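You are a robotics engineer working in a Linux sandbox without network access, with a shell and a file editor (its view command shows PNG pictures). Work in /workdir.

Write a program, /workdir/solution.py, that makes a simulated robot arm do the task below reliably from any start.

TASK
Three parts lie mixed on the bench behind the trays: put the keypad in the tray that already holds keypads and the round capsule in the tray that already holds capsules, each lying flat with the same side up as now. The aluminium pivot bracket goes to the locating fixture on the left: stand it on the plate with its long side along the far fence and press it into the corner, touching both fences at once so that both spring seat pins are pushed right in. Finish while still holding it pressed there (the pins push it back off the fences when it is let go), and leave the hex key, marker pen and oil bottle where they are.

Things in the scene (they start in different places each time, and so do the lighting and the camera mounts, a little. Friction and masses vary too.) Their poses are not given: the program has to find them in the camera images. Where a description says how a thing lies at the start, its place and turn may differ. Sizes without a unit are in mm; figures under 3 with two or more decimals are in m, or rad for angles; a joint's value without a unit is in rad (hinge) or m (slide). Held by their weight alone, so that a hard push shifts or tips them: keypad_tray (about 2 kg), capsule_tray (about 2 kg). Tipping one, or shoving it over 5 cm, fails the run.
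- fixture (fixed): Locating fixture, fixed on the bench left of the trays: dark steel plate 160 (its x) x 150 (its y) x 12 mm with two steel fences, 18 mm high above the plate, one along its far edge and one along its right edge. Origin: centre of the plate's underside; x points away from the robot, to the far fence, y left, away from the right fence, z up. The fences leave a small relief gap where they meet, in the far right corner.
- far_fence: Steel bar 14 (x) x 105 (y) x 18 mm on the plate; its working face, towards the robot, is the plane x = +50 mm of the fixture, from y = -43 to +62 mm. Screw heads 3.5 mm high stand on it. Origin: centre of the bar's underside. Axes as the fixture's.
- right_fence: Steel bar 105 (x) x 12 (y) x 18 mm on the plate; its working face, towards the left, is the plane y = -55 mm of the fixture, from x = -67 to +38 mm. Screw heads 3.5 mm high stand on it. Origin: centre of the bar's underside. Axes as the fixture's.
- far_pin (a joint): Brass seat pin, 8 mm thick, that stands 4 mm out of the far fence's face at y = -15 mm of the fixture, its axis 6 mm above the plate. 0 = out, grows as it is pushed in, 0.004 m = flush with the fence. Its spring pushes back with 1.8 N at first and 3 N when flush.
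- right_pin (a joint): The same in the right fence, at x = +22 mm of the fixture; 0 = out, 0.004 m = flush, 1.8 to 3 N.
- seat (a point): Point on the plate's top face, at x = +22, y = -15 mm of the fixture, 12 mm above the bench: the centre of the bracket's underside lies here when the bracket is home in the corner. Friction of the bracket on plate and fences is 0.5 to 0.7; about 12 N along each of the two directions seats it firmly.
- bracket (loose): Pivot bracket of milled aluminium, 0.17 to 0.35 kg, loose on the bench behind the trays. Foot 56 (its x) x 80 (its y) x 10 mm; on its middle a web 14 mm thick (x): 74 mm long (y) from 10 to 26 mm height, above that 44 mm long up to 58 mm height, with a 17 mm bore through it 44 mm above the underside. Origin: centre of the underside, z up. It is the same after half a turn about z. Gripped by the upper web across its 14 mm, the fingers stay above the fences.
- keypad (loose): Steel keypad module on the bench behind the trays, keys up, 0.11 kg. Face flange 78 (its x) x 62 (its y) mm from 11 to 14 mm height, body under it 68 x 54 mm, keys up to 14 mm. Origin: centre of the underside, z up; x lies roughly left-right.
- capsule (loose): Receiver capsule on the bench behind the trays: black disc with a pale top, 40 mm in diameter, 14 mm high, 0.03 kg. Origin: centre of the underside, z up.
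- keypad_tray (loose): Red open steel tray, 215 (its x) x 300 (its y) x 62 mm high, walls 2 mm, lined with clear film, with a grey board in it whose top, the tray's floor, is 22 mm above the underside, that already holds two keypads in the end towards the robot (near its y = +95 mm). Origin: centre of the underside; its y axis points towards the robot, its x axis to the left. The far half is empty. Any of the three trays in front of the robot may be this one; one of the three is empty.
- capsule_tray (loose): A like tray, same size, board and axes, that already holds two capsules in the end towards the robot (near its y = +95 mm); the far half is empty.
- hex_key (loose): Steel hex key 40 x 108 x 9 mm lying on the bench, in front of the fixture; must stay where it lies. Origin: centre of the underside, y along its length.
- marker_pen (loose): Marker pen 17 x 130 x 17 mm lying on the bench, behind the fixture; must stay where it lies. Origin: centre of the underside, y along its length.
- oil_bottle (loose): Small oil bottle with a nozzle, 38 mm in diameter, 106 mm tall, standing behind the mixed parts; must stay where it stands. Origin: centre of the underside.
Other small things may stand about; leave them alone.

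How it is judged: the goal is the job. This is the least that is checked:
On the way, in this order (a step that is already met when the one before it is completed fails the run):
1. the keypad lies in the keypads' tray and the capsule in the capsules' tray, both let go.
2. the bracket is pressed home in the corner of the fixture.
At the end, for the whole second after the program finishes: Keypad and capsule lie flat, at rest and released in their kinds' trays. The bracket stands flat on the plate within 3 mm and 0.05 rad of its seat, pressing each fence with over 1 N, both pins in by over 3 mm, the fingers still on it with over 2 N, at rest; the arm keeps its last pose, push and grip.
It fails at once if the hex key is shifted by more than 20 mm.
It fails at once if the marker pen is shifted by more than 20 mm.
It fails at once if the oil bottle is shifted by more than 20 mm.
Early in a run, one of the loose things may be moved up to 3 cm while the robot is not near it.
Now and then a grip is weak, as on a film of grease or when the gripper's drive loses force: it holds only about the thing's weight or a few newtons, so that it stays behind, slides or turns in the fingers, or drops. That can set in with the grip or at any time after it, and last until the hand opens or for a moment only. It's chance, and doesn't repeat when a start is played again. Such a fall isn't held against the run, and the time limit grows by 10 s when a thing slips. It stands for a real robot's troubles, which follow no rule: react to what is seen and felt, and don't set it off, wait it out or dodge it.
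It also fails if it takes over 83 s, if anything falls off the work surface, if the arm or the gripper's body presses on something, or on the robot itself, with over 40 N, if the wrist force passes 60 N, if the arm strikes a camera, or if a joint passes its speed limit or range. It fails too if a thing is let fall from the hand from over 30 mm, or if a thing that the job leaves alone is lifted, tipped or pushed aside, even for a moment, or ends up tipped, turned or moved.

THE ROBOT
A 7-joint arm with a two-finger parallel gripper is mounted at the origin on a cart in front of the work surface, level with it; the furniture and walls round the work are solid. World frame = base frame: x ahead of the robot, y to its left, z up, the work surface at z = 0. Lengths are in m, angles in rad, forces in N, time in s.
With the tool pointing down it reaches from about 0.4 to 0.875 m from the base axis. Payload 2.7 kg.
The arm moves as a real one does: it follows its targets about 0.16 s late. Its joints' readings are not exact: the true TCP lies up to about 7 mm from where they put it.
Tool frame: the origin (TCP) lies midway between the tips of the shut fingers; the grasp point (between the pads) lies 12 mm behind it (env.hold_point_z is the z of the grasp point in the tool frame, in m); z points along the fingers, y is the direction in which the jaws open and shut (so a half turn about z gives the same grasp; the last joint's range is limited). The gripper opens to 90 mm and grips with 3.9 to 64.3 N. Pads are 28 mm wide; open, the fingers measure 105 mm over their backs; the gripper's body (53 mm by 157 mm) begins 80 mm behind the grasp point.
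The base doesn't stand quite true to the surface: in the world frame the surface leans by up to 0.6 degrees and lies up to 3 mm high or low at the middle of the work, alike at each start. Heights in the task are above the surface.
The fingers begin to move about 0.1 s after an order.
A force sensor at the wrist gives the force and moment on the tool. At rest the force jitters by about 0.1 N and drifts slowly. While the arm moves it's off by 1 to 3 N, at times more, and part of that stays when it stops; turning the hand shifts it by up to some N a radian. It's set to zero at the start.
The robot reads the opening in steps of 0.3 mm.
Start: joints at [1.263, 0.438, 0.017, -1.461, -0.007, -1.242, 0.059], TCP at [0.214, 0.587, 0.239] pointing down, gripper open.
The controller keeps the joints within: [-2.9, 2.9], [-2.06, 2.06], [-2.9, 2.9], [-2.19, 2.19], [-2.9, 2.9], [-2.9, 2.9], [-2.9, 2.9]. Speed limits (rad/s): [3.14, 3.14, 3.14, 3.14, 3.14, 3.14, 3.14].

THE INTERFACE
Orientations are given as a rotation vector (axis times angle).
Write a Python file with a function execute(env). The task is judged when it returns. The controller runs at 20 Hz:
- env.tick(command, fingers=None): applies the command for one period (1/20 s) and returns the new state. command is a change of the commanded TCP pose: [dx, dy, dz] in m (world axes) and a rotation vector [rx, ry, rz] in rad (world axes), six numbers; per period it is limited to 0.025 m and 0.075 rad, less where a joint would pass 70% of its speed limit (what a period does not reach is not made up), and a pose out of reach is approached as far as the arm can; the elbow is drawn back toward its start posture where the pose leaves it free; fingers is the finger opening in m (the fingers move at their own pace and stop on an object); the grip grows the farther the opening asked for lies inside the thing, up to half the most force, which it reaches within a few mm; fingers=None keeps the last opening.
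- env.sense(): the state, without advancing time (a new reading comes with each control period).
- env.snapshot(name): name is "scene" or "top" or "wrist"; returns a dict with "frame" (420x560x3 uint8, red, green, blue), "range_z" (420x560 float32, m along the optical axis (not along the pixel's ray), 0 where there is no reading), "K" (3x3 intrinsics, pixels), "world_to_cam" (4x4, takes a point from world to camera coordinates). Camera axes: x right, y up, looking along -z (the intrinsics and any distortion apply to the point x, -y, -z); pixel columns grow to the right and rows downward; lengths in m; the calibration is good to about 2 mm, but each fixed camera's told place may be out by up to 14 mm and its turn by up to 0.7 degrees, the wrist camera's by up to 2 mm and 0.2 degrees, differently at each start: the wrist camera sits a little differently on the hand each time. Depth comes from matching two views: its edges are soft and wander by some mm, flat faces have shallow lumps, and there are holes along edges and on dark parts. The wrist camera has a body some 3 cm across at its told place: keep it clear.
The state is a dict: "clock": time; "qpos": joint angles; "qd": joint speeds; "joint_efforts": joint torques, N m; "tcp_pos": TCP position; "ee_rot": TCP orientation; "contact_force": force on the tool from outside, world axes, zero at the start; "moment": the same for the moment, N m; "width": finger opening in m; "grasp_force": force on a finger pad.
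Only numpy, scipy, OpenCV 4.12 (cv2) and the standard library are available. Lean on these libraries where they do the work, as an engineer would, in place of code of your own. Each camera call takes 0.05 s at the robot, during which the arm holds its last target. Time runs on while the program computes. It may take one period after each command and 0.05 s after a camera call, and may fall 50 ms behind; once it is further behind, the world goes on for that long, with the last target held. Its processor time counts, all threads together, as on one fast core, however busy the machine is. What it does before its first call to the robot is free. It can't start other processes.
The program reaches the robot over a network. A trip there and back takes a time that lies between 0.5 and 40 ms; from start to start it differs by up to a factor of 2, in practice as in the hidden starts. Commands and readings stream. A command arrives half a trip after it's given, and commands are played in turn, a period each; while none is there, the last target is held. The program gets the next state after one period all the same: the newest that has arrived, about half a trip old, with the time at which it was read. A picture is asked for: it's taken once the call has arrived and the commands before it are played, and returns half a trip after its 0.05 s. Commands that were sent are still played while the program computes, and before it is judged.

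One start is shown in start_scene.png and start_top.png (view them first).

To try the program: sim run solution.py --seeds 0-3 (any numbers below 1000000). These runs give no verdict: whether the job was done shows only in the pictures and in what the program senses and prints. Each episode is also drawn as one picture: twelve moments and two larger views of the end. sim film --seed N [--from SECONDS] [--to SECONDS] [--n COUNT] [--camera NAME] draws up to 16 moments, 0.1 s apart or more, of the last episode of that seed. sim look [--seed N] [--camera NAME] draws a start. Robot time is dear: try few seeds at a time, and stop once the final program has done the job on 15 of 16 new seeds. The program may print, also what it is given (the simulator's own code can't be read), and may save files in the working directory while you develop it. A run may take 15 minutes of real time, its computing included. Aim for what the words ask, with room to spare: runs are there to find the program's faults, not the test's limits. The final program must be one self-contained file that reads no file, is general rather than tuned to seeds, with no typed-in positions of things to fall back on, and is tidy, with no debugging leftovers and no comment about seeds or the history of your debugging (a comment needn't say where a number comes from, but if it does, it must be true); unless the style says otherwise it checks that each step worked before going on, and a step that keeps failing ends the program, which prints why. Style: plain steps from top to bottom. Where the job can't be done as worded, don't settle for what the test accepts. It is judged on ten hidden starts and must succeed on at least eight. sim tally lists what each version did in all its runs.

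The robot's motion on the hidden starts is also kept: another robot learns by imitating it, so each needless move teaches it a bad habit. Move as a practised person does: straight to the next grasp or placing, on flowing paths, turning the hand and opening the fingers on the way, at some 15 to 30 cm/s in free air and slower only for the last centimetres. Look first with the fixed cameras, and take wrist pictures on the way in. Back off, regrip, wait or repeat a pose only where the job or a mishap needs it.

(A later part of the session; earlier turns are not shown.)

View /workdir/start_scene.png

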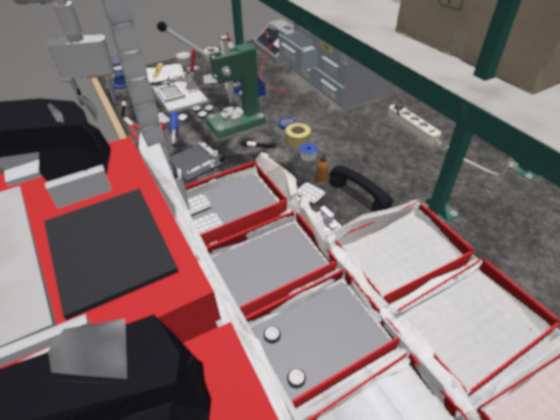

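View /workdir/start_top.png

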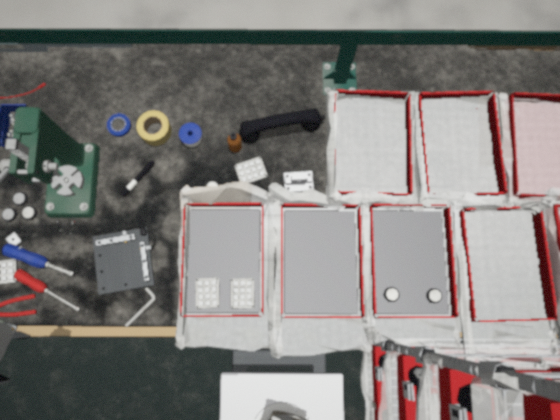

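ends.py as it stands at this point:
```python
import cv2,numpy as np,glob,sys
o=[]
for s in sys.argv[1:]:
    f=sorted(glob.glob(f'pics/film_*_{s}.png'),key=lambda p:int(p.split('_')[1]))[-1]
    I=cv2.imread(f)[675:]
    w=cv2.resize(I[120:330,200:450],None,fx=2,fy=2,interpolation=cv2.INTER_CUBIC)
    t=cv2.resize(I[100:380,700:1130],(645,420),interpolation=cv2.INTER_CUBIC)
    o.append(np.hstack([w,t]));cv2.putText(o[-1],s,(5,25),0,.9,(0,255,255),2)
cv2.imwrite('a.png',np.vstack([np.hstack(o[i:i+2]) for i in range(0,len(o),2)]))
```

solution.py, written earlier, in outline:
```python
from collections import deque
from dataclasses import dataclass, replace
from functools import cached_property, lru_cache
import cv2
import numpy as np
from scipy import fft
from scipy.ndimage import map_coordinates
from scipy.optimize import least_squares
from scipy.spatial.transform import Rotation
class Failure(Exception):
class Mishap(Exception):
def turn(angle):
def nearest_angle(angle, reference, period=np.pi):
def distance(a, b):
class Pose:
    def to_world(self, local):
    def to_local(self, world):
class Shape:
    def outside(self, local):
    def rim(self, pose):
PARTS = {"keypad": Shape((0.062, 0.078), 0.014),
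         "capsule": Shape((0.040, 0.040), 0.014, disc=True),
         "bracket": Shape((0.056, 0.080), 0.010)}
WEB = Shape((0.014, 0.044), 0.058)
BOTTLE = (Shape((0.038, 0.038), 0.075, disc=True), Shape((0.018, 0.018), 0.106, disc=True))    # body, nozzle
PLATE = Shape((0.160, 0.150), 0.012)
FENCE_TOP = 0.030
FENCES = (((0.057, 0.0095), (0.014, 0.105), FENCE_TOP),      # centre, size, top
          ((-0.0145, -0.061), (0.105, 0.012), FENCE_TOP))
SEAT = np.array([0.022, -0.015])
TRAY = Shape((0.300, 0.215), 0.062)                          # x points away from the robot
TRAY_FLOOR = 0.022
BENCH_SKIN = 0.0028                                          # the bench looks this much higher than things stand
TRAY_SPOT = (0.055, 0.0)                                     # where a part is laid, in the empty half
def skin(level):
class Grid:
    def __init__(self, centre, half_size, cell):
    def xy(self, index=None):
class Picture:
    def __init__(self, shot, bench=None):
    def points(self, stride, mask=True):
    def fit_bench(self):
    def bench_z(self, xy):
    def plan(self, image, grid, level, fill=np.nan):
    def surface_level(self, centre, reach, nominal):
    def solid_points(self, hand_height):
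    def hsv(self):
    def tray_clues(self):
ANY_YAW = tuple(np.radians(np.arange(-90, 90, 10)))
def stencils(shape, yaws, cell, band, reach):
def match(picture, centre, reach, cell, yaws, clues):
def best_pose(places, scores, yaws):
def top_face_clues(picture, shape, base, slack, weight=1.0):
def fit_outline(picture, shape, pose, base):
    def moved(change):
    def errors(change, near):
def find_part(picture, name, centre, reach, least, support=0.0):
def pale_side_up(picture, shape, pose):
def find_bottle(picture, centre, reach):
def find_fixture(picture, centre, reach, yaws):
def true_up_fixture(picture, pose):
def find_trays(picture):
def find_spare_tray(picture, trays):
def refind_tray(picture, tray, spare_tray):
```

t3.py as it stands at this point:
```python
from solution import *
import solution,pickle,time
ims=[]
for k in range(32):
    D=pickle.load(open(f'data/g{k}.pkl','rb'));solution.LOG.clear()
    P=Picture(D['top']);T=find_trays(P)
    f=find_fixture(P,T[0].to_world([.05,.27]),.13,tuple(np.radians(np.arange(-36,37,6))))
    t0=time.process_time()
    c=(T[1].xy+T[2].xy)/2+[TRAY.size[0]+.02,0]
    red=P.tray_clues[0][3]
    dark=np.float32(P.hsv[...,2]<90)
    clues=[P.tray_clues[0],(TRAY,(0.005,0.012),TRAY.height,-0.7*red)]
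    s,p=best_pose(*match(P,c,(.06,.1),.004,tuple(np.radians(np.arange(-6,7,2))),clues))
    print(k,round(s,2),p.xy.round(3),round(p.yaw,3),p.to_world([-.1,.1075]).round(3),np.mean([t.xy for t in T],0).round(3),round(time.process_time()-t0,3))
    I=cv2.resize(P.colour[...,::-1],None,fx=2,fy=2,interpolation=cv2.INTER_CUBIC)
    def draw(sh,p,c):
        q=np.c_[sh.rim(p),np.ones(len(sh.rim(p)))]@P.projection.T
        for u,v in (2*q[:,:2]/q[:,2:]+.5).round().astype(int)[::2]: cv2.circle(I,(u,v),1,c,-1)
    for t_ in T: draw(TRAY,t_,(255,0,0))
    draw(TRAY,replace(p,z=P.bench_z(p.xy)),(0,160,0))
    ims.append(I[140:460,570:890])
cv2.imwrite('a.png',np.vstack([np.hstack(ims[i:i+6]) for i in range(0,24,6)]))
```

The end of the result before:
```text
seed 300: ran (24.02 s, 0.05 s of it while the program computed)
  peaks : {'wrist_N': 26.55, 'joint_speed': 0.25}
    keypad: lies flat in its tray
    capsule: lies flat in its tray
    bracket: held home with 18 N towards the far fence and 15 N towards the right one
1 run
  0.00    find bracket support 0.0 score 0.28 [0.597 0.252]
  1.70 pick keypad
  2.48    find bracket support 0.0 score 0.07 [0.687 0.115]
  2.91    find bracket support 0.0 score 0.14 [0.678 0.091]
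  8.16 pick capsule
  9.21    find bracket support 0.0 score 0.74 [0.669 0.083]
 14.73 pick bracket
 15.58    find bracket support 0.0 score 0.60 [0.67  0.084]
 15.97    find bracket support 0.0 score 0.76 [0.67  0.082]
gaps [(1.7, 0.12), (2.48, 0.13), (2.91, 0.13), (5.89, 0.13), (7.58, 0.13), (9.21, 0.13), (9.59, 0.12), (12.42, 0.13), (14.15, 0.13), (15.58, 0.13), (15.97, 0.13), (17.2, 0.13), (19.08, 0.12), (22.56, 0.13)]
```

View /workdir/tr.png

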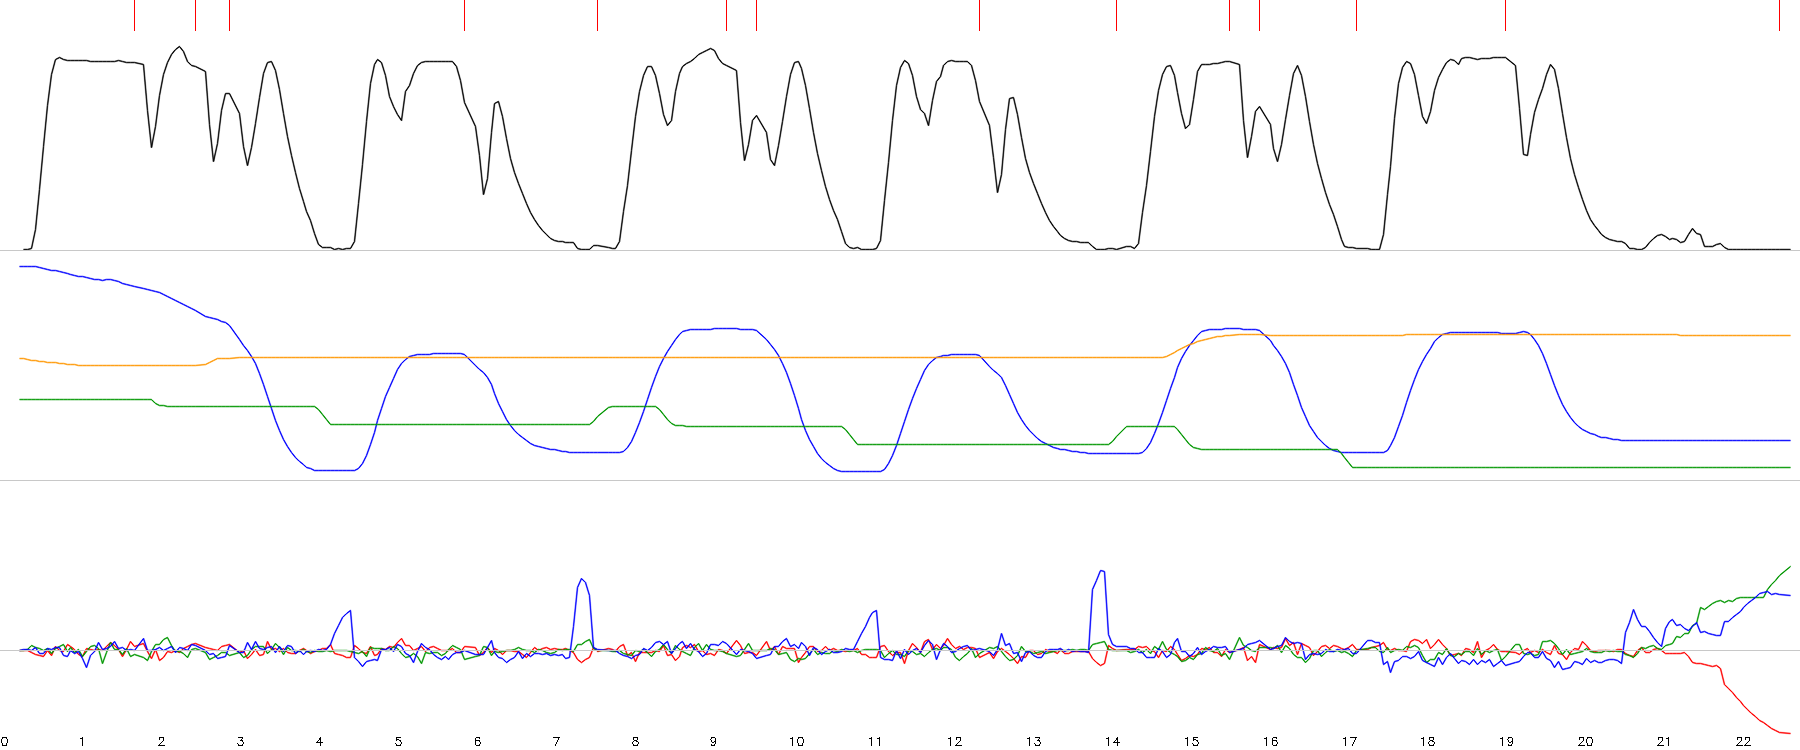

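```bash
cd /workdir && python3 -c "import solution" && md5sum solution.py && sim run solution.py --seeds 400-405 | tee f3.txt | sed 's/(forces smoothed.*limit)//' | grep -v -e drawn -e printed; sim tally | tail -1; python3 ends.py 400 401 402 403 404 405
```

View /workdir/a.png

```text
3c62db350b8cbb86bcf602fc5579f7e1  solution.py
seed 400: ran (25.25 s, 0.13 s of it while the program computed)
  peaks : {'wrist_N': 26.47, 'joint_speed': 0.24}
    keypad: lies flat in its tray
    capsule: lies flat in its tray
    bracket: held home with 17 N towards the far fence and 16 N towards the right one
seed 401: ran (24.81 s, 0.21 s of it while the program computed)
  peaks : {'wrist_N': 25.83, 'joint_speed': 0.37}
    keypad: lies flat in its tray
    capsule: lies flat in its tray
    bracket: held home with 16 N towards the far fence and 13 N towards the right one
seed 402: ran (25.72 s, 0.17 s of it while the program computed)
  peaks : {'wrist_N': 23.14, 'joint_speed': 0.21}
    capsule: lies flat in its tray
    keypad: lies flat in its tray
    bracket: held home with 17 N towards the far fence and 12 N towards the right one
seed 403: ran (26.51 s, 0.28 s of it while the program computed)
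  peaks : {'wrist_N': 25.57, 'joint_speed': 0.25}
    capsule: lies flat in its tray
    keypad: lies flat in its tray
    bracket: held home with 17 N towards the far fence and 15 N towards the right one
seed 404: ran (24.82 s, 0.05 s of it while the program computed)
  peaks : {'wrist_N': 26.19, 'joint_speed': 0.23}
    capsule: lies flat in its tray
    keypad: lies flat in its tray
    bracket: held home with 17 N towards the far fence and 14 N towards the right one
seed 405: ran (24.68 s)
  peaks : {'wrist_N': 24.72, 'joint_speed': 0.25}
    capsule: lies flat in its tray
    keypad: lies flat in its tray
    bracket: held home with 18 N towards the far fence and 14 N towards the right one
6 run
version 24, solution.py as it stands: 6 runs, on seeds 400-405; peak wrist force 26 N, highest fall 0 mm, largest shift of a thing to be left alone 0 mm
```

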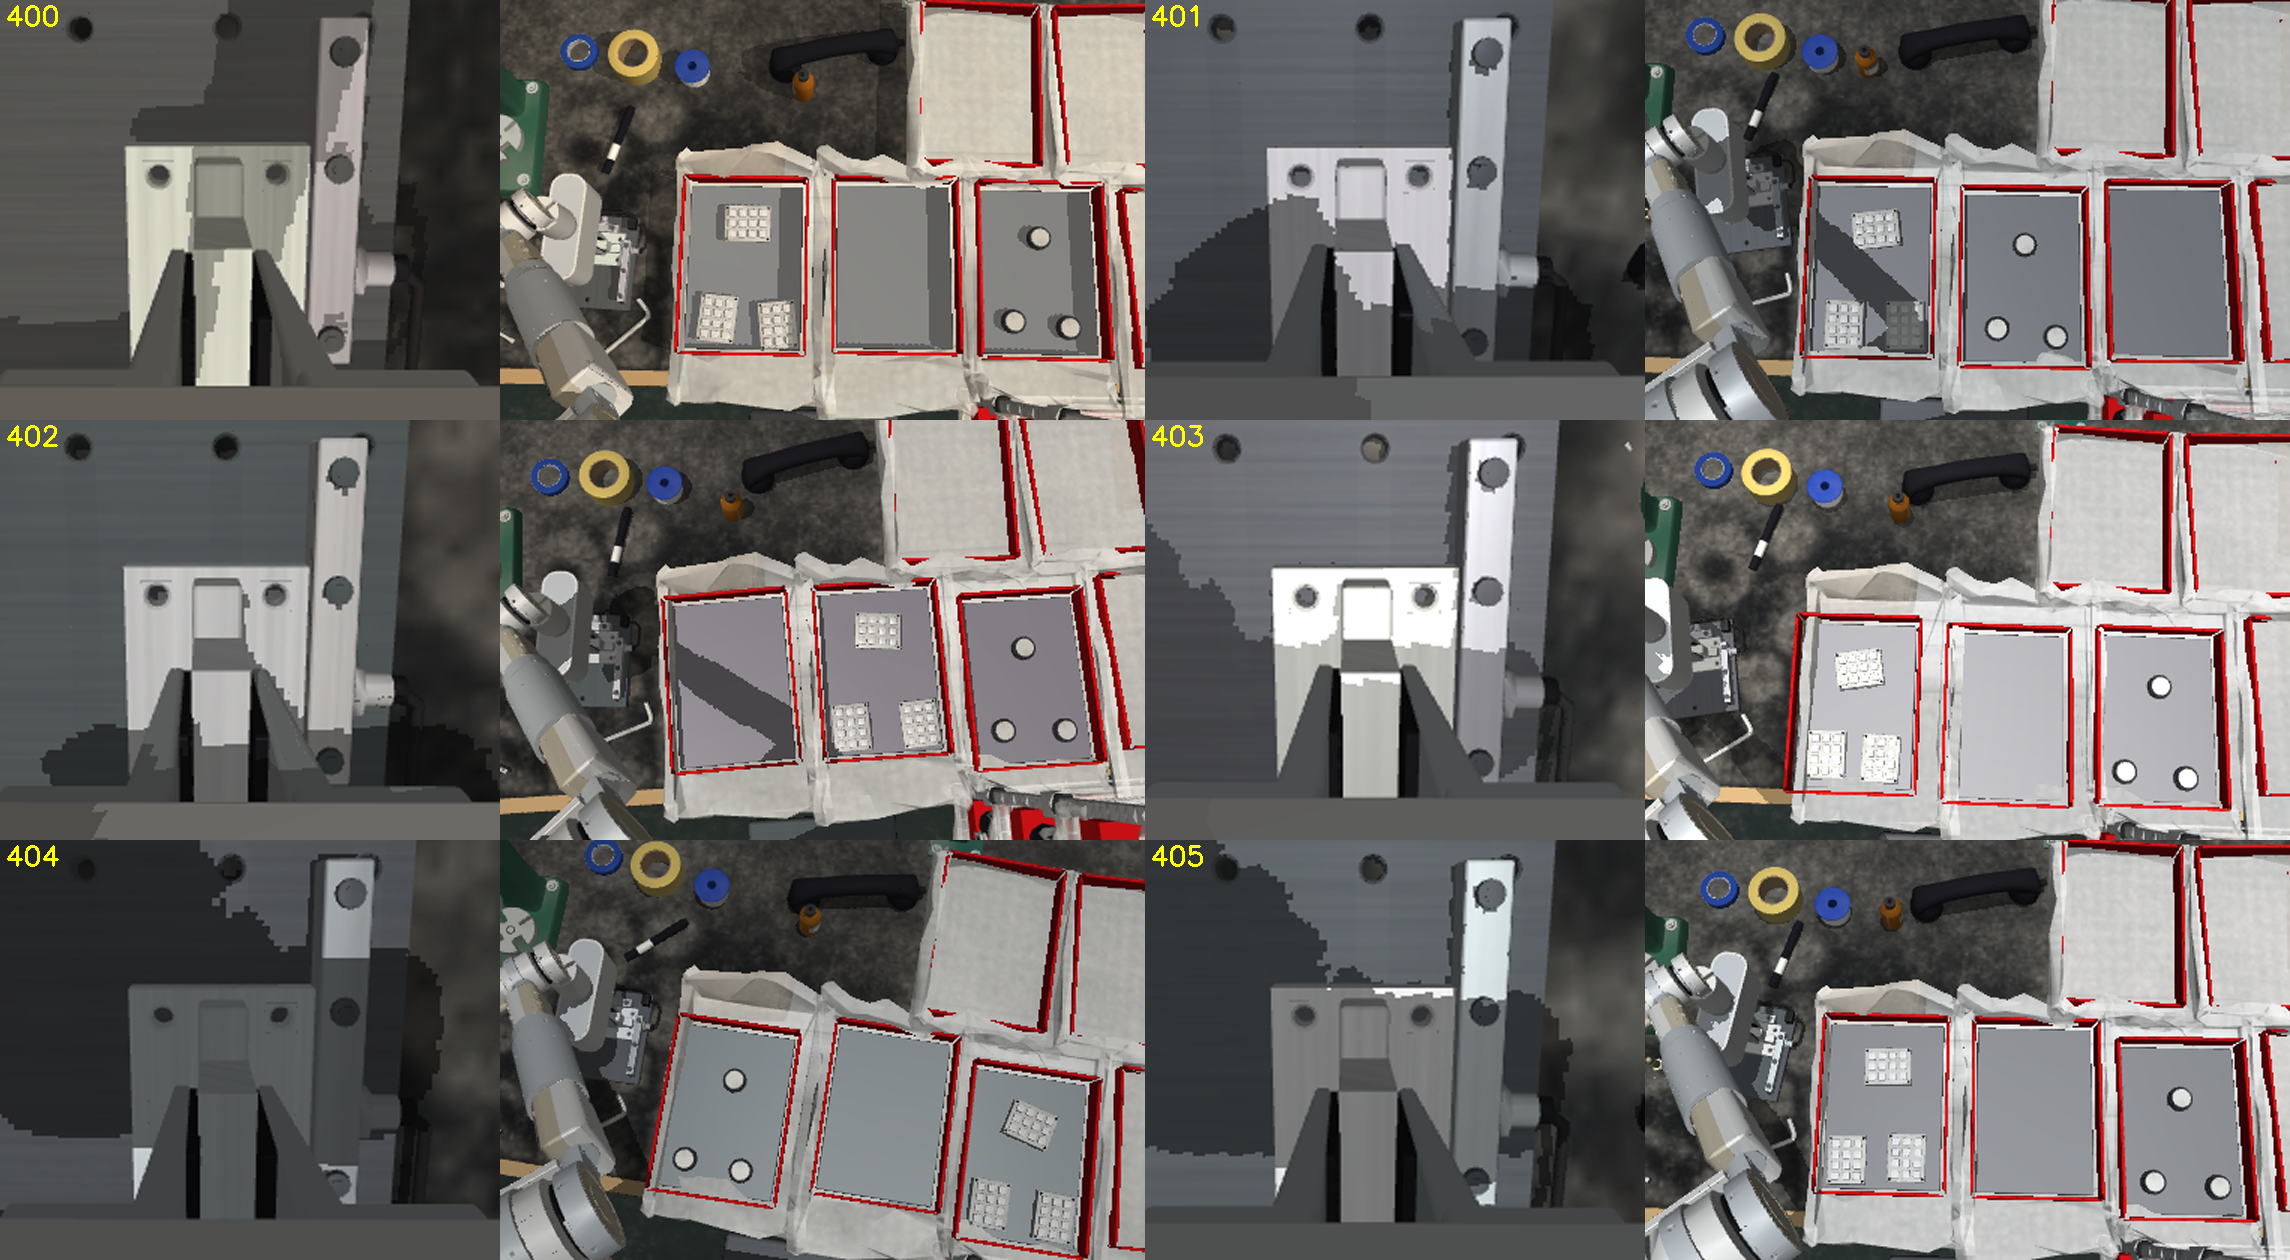

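```bash
cd /workdir && sim run solution.py --seeds 406-411 | tee f4.txt | sed 's/(forces smoothed.*limit)//' | grep -v -e drawn -e printed; sim tally | tail -1; python3 ends.py 406 407 408 409 410 411
```

View /workdir/a.png

```text
seed 406: ran (26.44 s, 0.09 s of it while the program computed)
  peaks : {'wrist_N': 27.02, 'joint_speed': 0.29}
    keypad: lies flat in its tray
    capsule: lies flat in its tray
    bracket: held home with 18 N towards the far fence and 13 N towards the right one
seed 407: ran (25.77 s, 0.14 s of it while the program computed)
  peaks : {'wrist_N': 26.01, 'joint_speed': 0.2}
    capsule: lies flat in its tray
    keypad: lies flat in its tray
    bracket: held home with 16 N towards the far fence and 13 N towards the right one
seed 408: ran (26.16 s, 0.08 s of it while the program computed)
  peaks : {'wrist_N': 23.97, 'joint_speed': 0.36}
    keypad: lies flat in its tray
    capsule: lies flat in its tray
    bracket: held home with 16 N towards the far fence and 12 N towards the right one
seed 409: ran (24.15 s, 0.05 s of it while the program computed)
  peaks : {'wrist_N': 26.44, 'joint_speed': 0.25}
    capsule: lies flat in its tray
    keypad: lies flat in its tray
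    bracket: held home with 17 N towards the far fence and 14 N towards the right one
seed 410: ran (24.87 s)
  peaks : {'wrist_N': 24.4, 'joint_speed': 0.3}
    keypad: lies flat in its tray
    capsule: lies flat in its tray
    bracket: held home with 17 N towards the far fence and 13 N towards the right one
seed 411: ran (27.27 s)
  peaks : {'wrist_N': 26.05, 'joint_speed': 0.27}
    keypad: lies flat in its tray
    capsule: lies flat in its tray
    bracket: held home with 17 N towards the far fence and 16 N towards the right one
6 run
version 24, solution.py as it stands: 12 runs, on seeds 400-411; peak wrist force 27 N, highest fall 0 mm, largest shift of a thing to be left alone 1 mm
```

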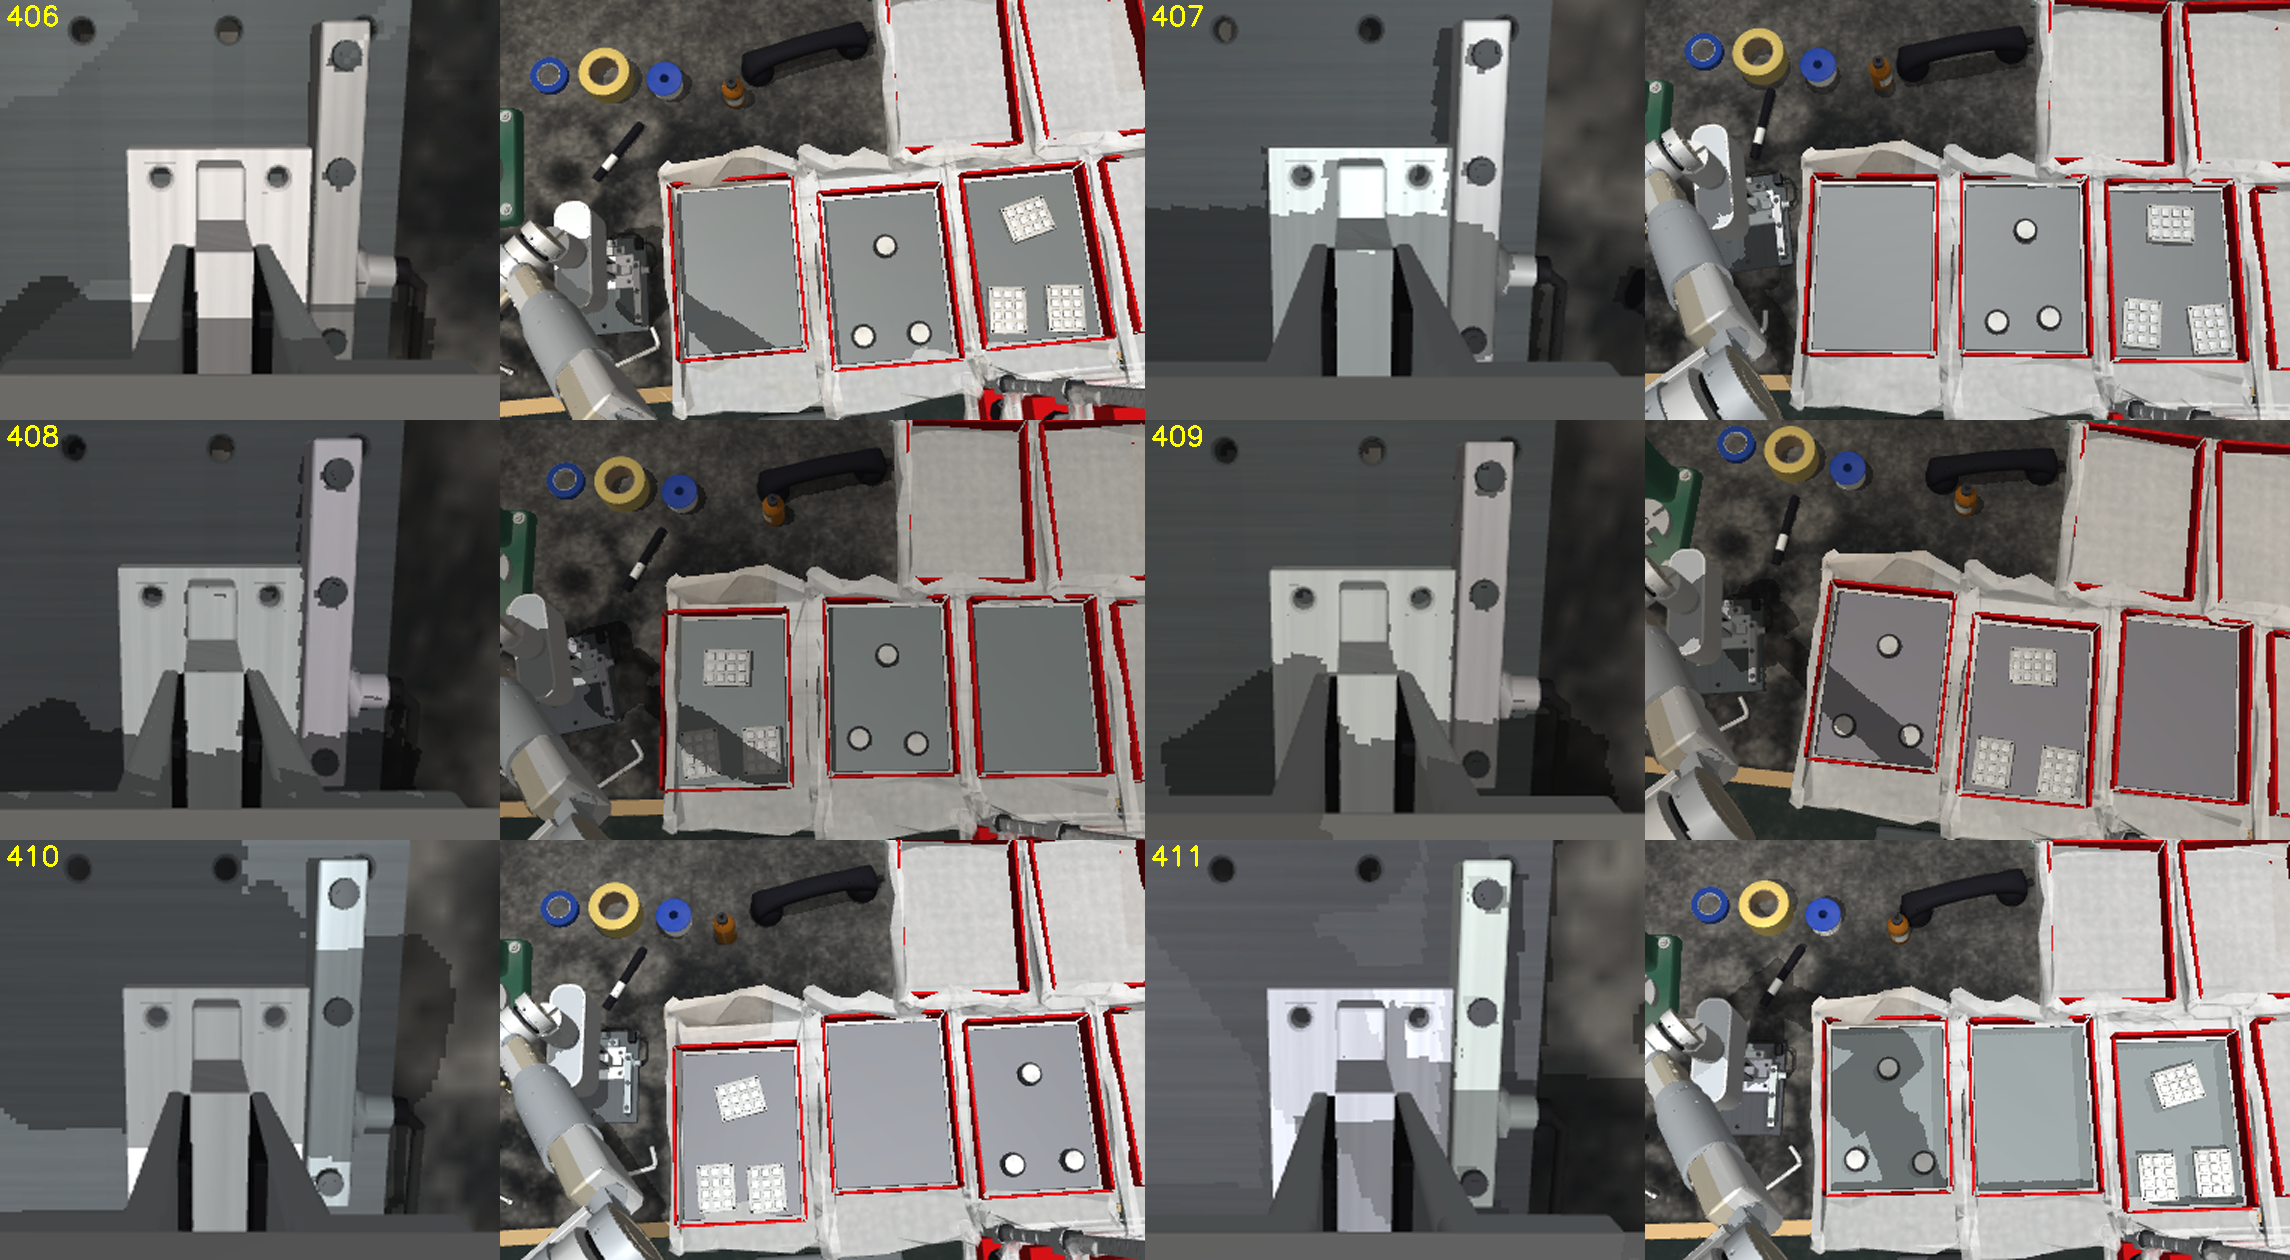

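```bash
cd /workdir && sim run solution.py --seeds 412-415 | tee f5.txt | sed 's/(forces smoothed.*limit)//' | grep -v -e drawn -e printed; sim tally | tail -1; python3 ends.py 412 413 414 415; md5sum solution.py
for s in 406 407 408 409 410 411; do sim film --seed $s --camera top --n 2 >/dev/null; done; python3 -c "
import cv2,numpy as np,glob
o=[]
for s in range(406,412):
    I=cv2.imread(glob.glob(f'pics/part_*_{s}.png')[0]);a,b=I[:,:600],I[:,600:]
    d=np.maximum(cv2.multiply(cv2.absdiff(a,b),(4,4,4,0)),a//4)[90:380,100:540];d=cv2.resize(d,None,fx=1.5,fy=1.5);cv2.putText(d,str(s),(5,25),0,.9,(0,255,255),2);o.append(d)
cv2.imwrite('b.png',np.vstack([np.hstack(o[:3]),np.hstack(o[3:])]))"
```

View /workdir/a.png

View /workdir/b.png

```text
seed 412: ran (31.46 s, 0.1 s of it while the program computed)
  peaks : {'wrist_N': 23.82, 'joint_speed': 0.22}
    keypad: lies flat in its tray
    capsule: lies flat in its tray
    bracket: it has shifted in the fingers; trying again
    bracket: held home with 18 N towards the far fence and 13 N towards the right one
seed 413: ran (25.85 s)
  peaks : {'wrist_N': 22.77, 'joint_speed': 0.2}
    capsule: lies flat in its tray
    keypad: lies flat in its tray
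    bracket: held home with 17 N towards the far fence and 13 N towards the right one
seed 414: ran (28.1 s)
  peaks : {'wrist_N': 25.86, 'joint_speed': 0.3}
    capsule: lies flat in its tray
    keypad: lies flat in its tray
    bracket: held home with 17 N towards the far fence and 15 N towards the right one
seed 415: ran (30.77 s, 0.06 s of it while the program computed)
  peaks : {'wrist_N': 24.37, 'joint_speed': 0.48}
    capsule: the part slipped out of the fingers; trying again
    capsule: lies flat in its tray
    keypad: lies flat in its tray
    bracket: held home with 15 N towards the far fence and 12 N towards the right one
4 run
version 24, solution.py as it stands: 16 runs, on seeds 400-415; peak wrist force 27 N, highest fall 0 mm, largest shift of a thing to be left alone 1 mm
3c62db350b8cbb86bcf602fc5579f7e1  solution.py
```

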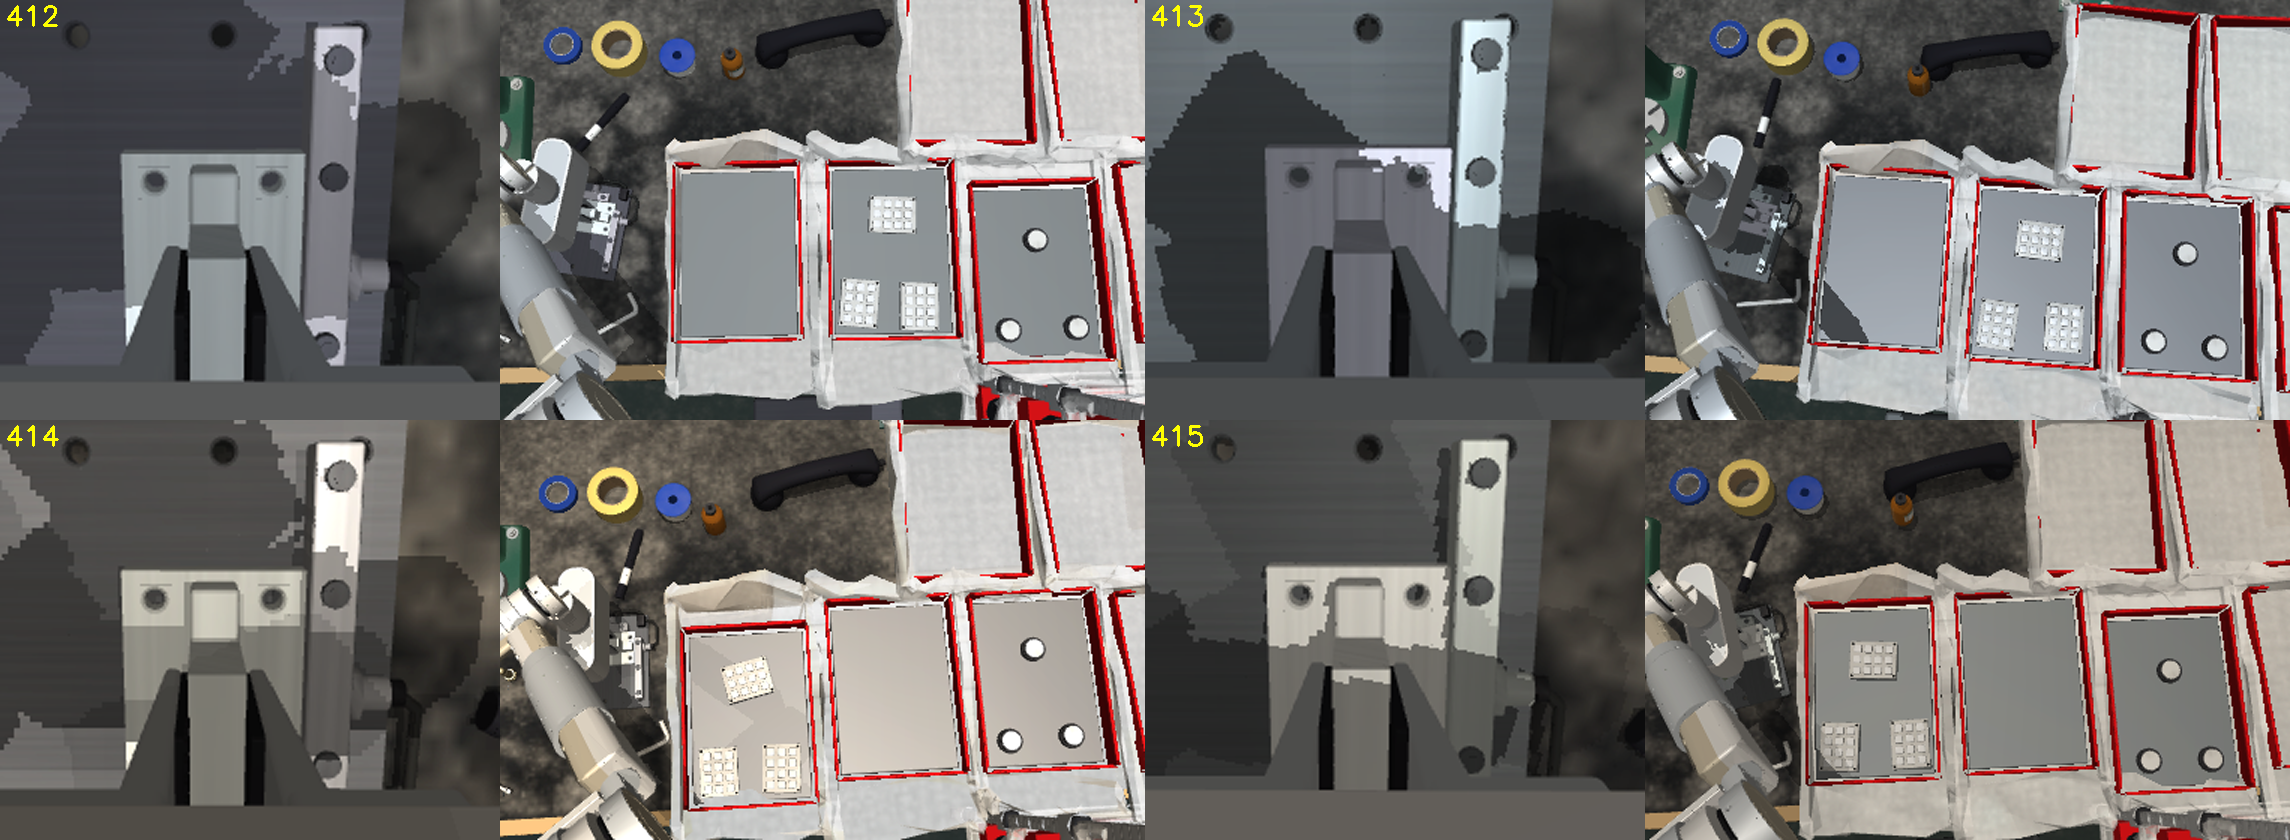

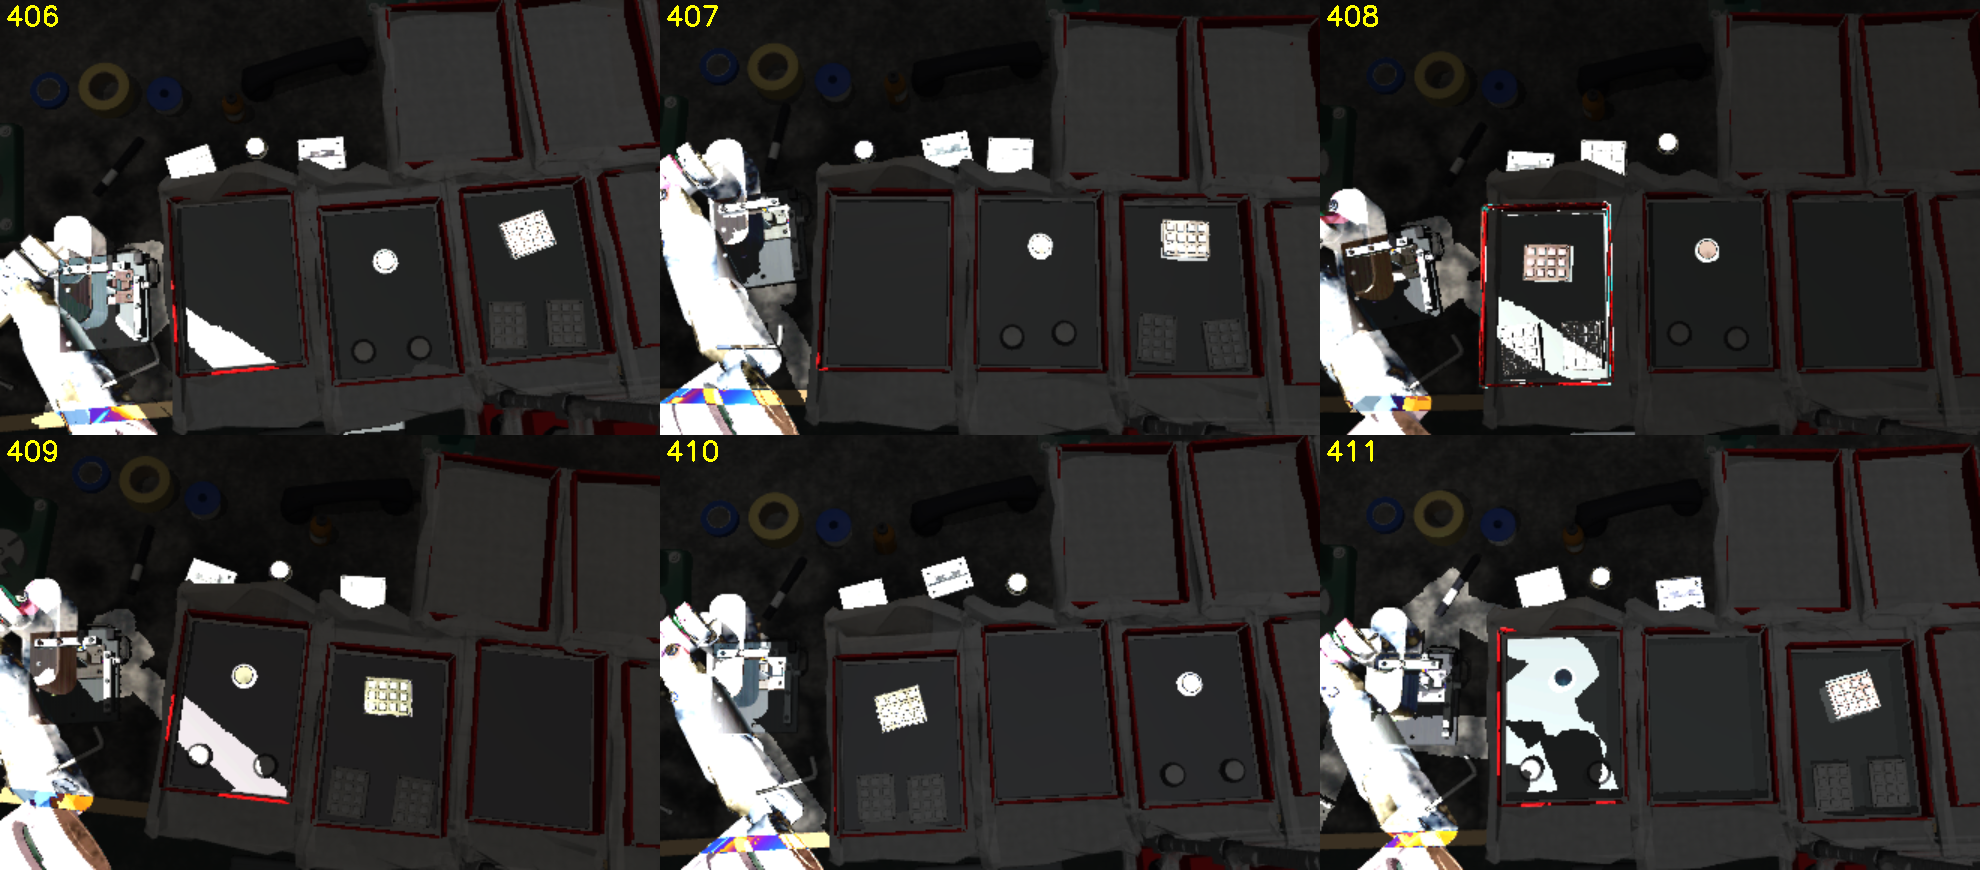

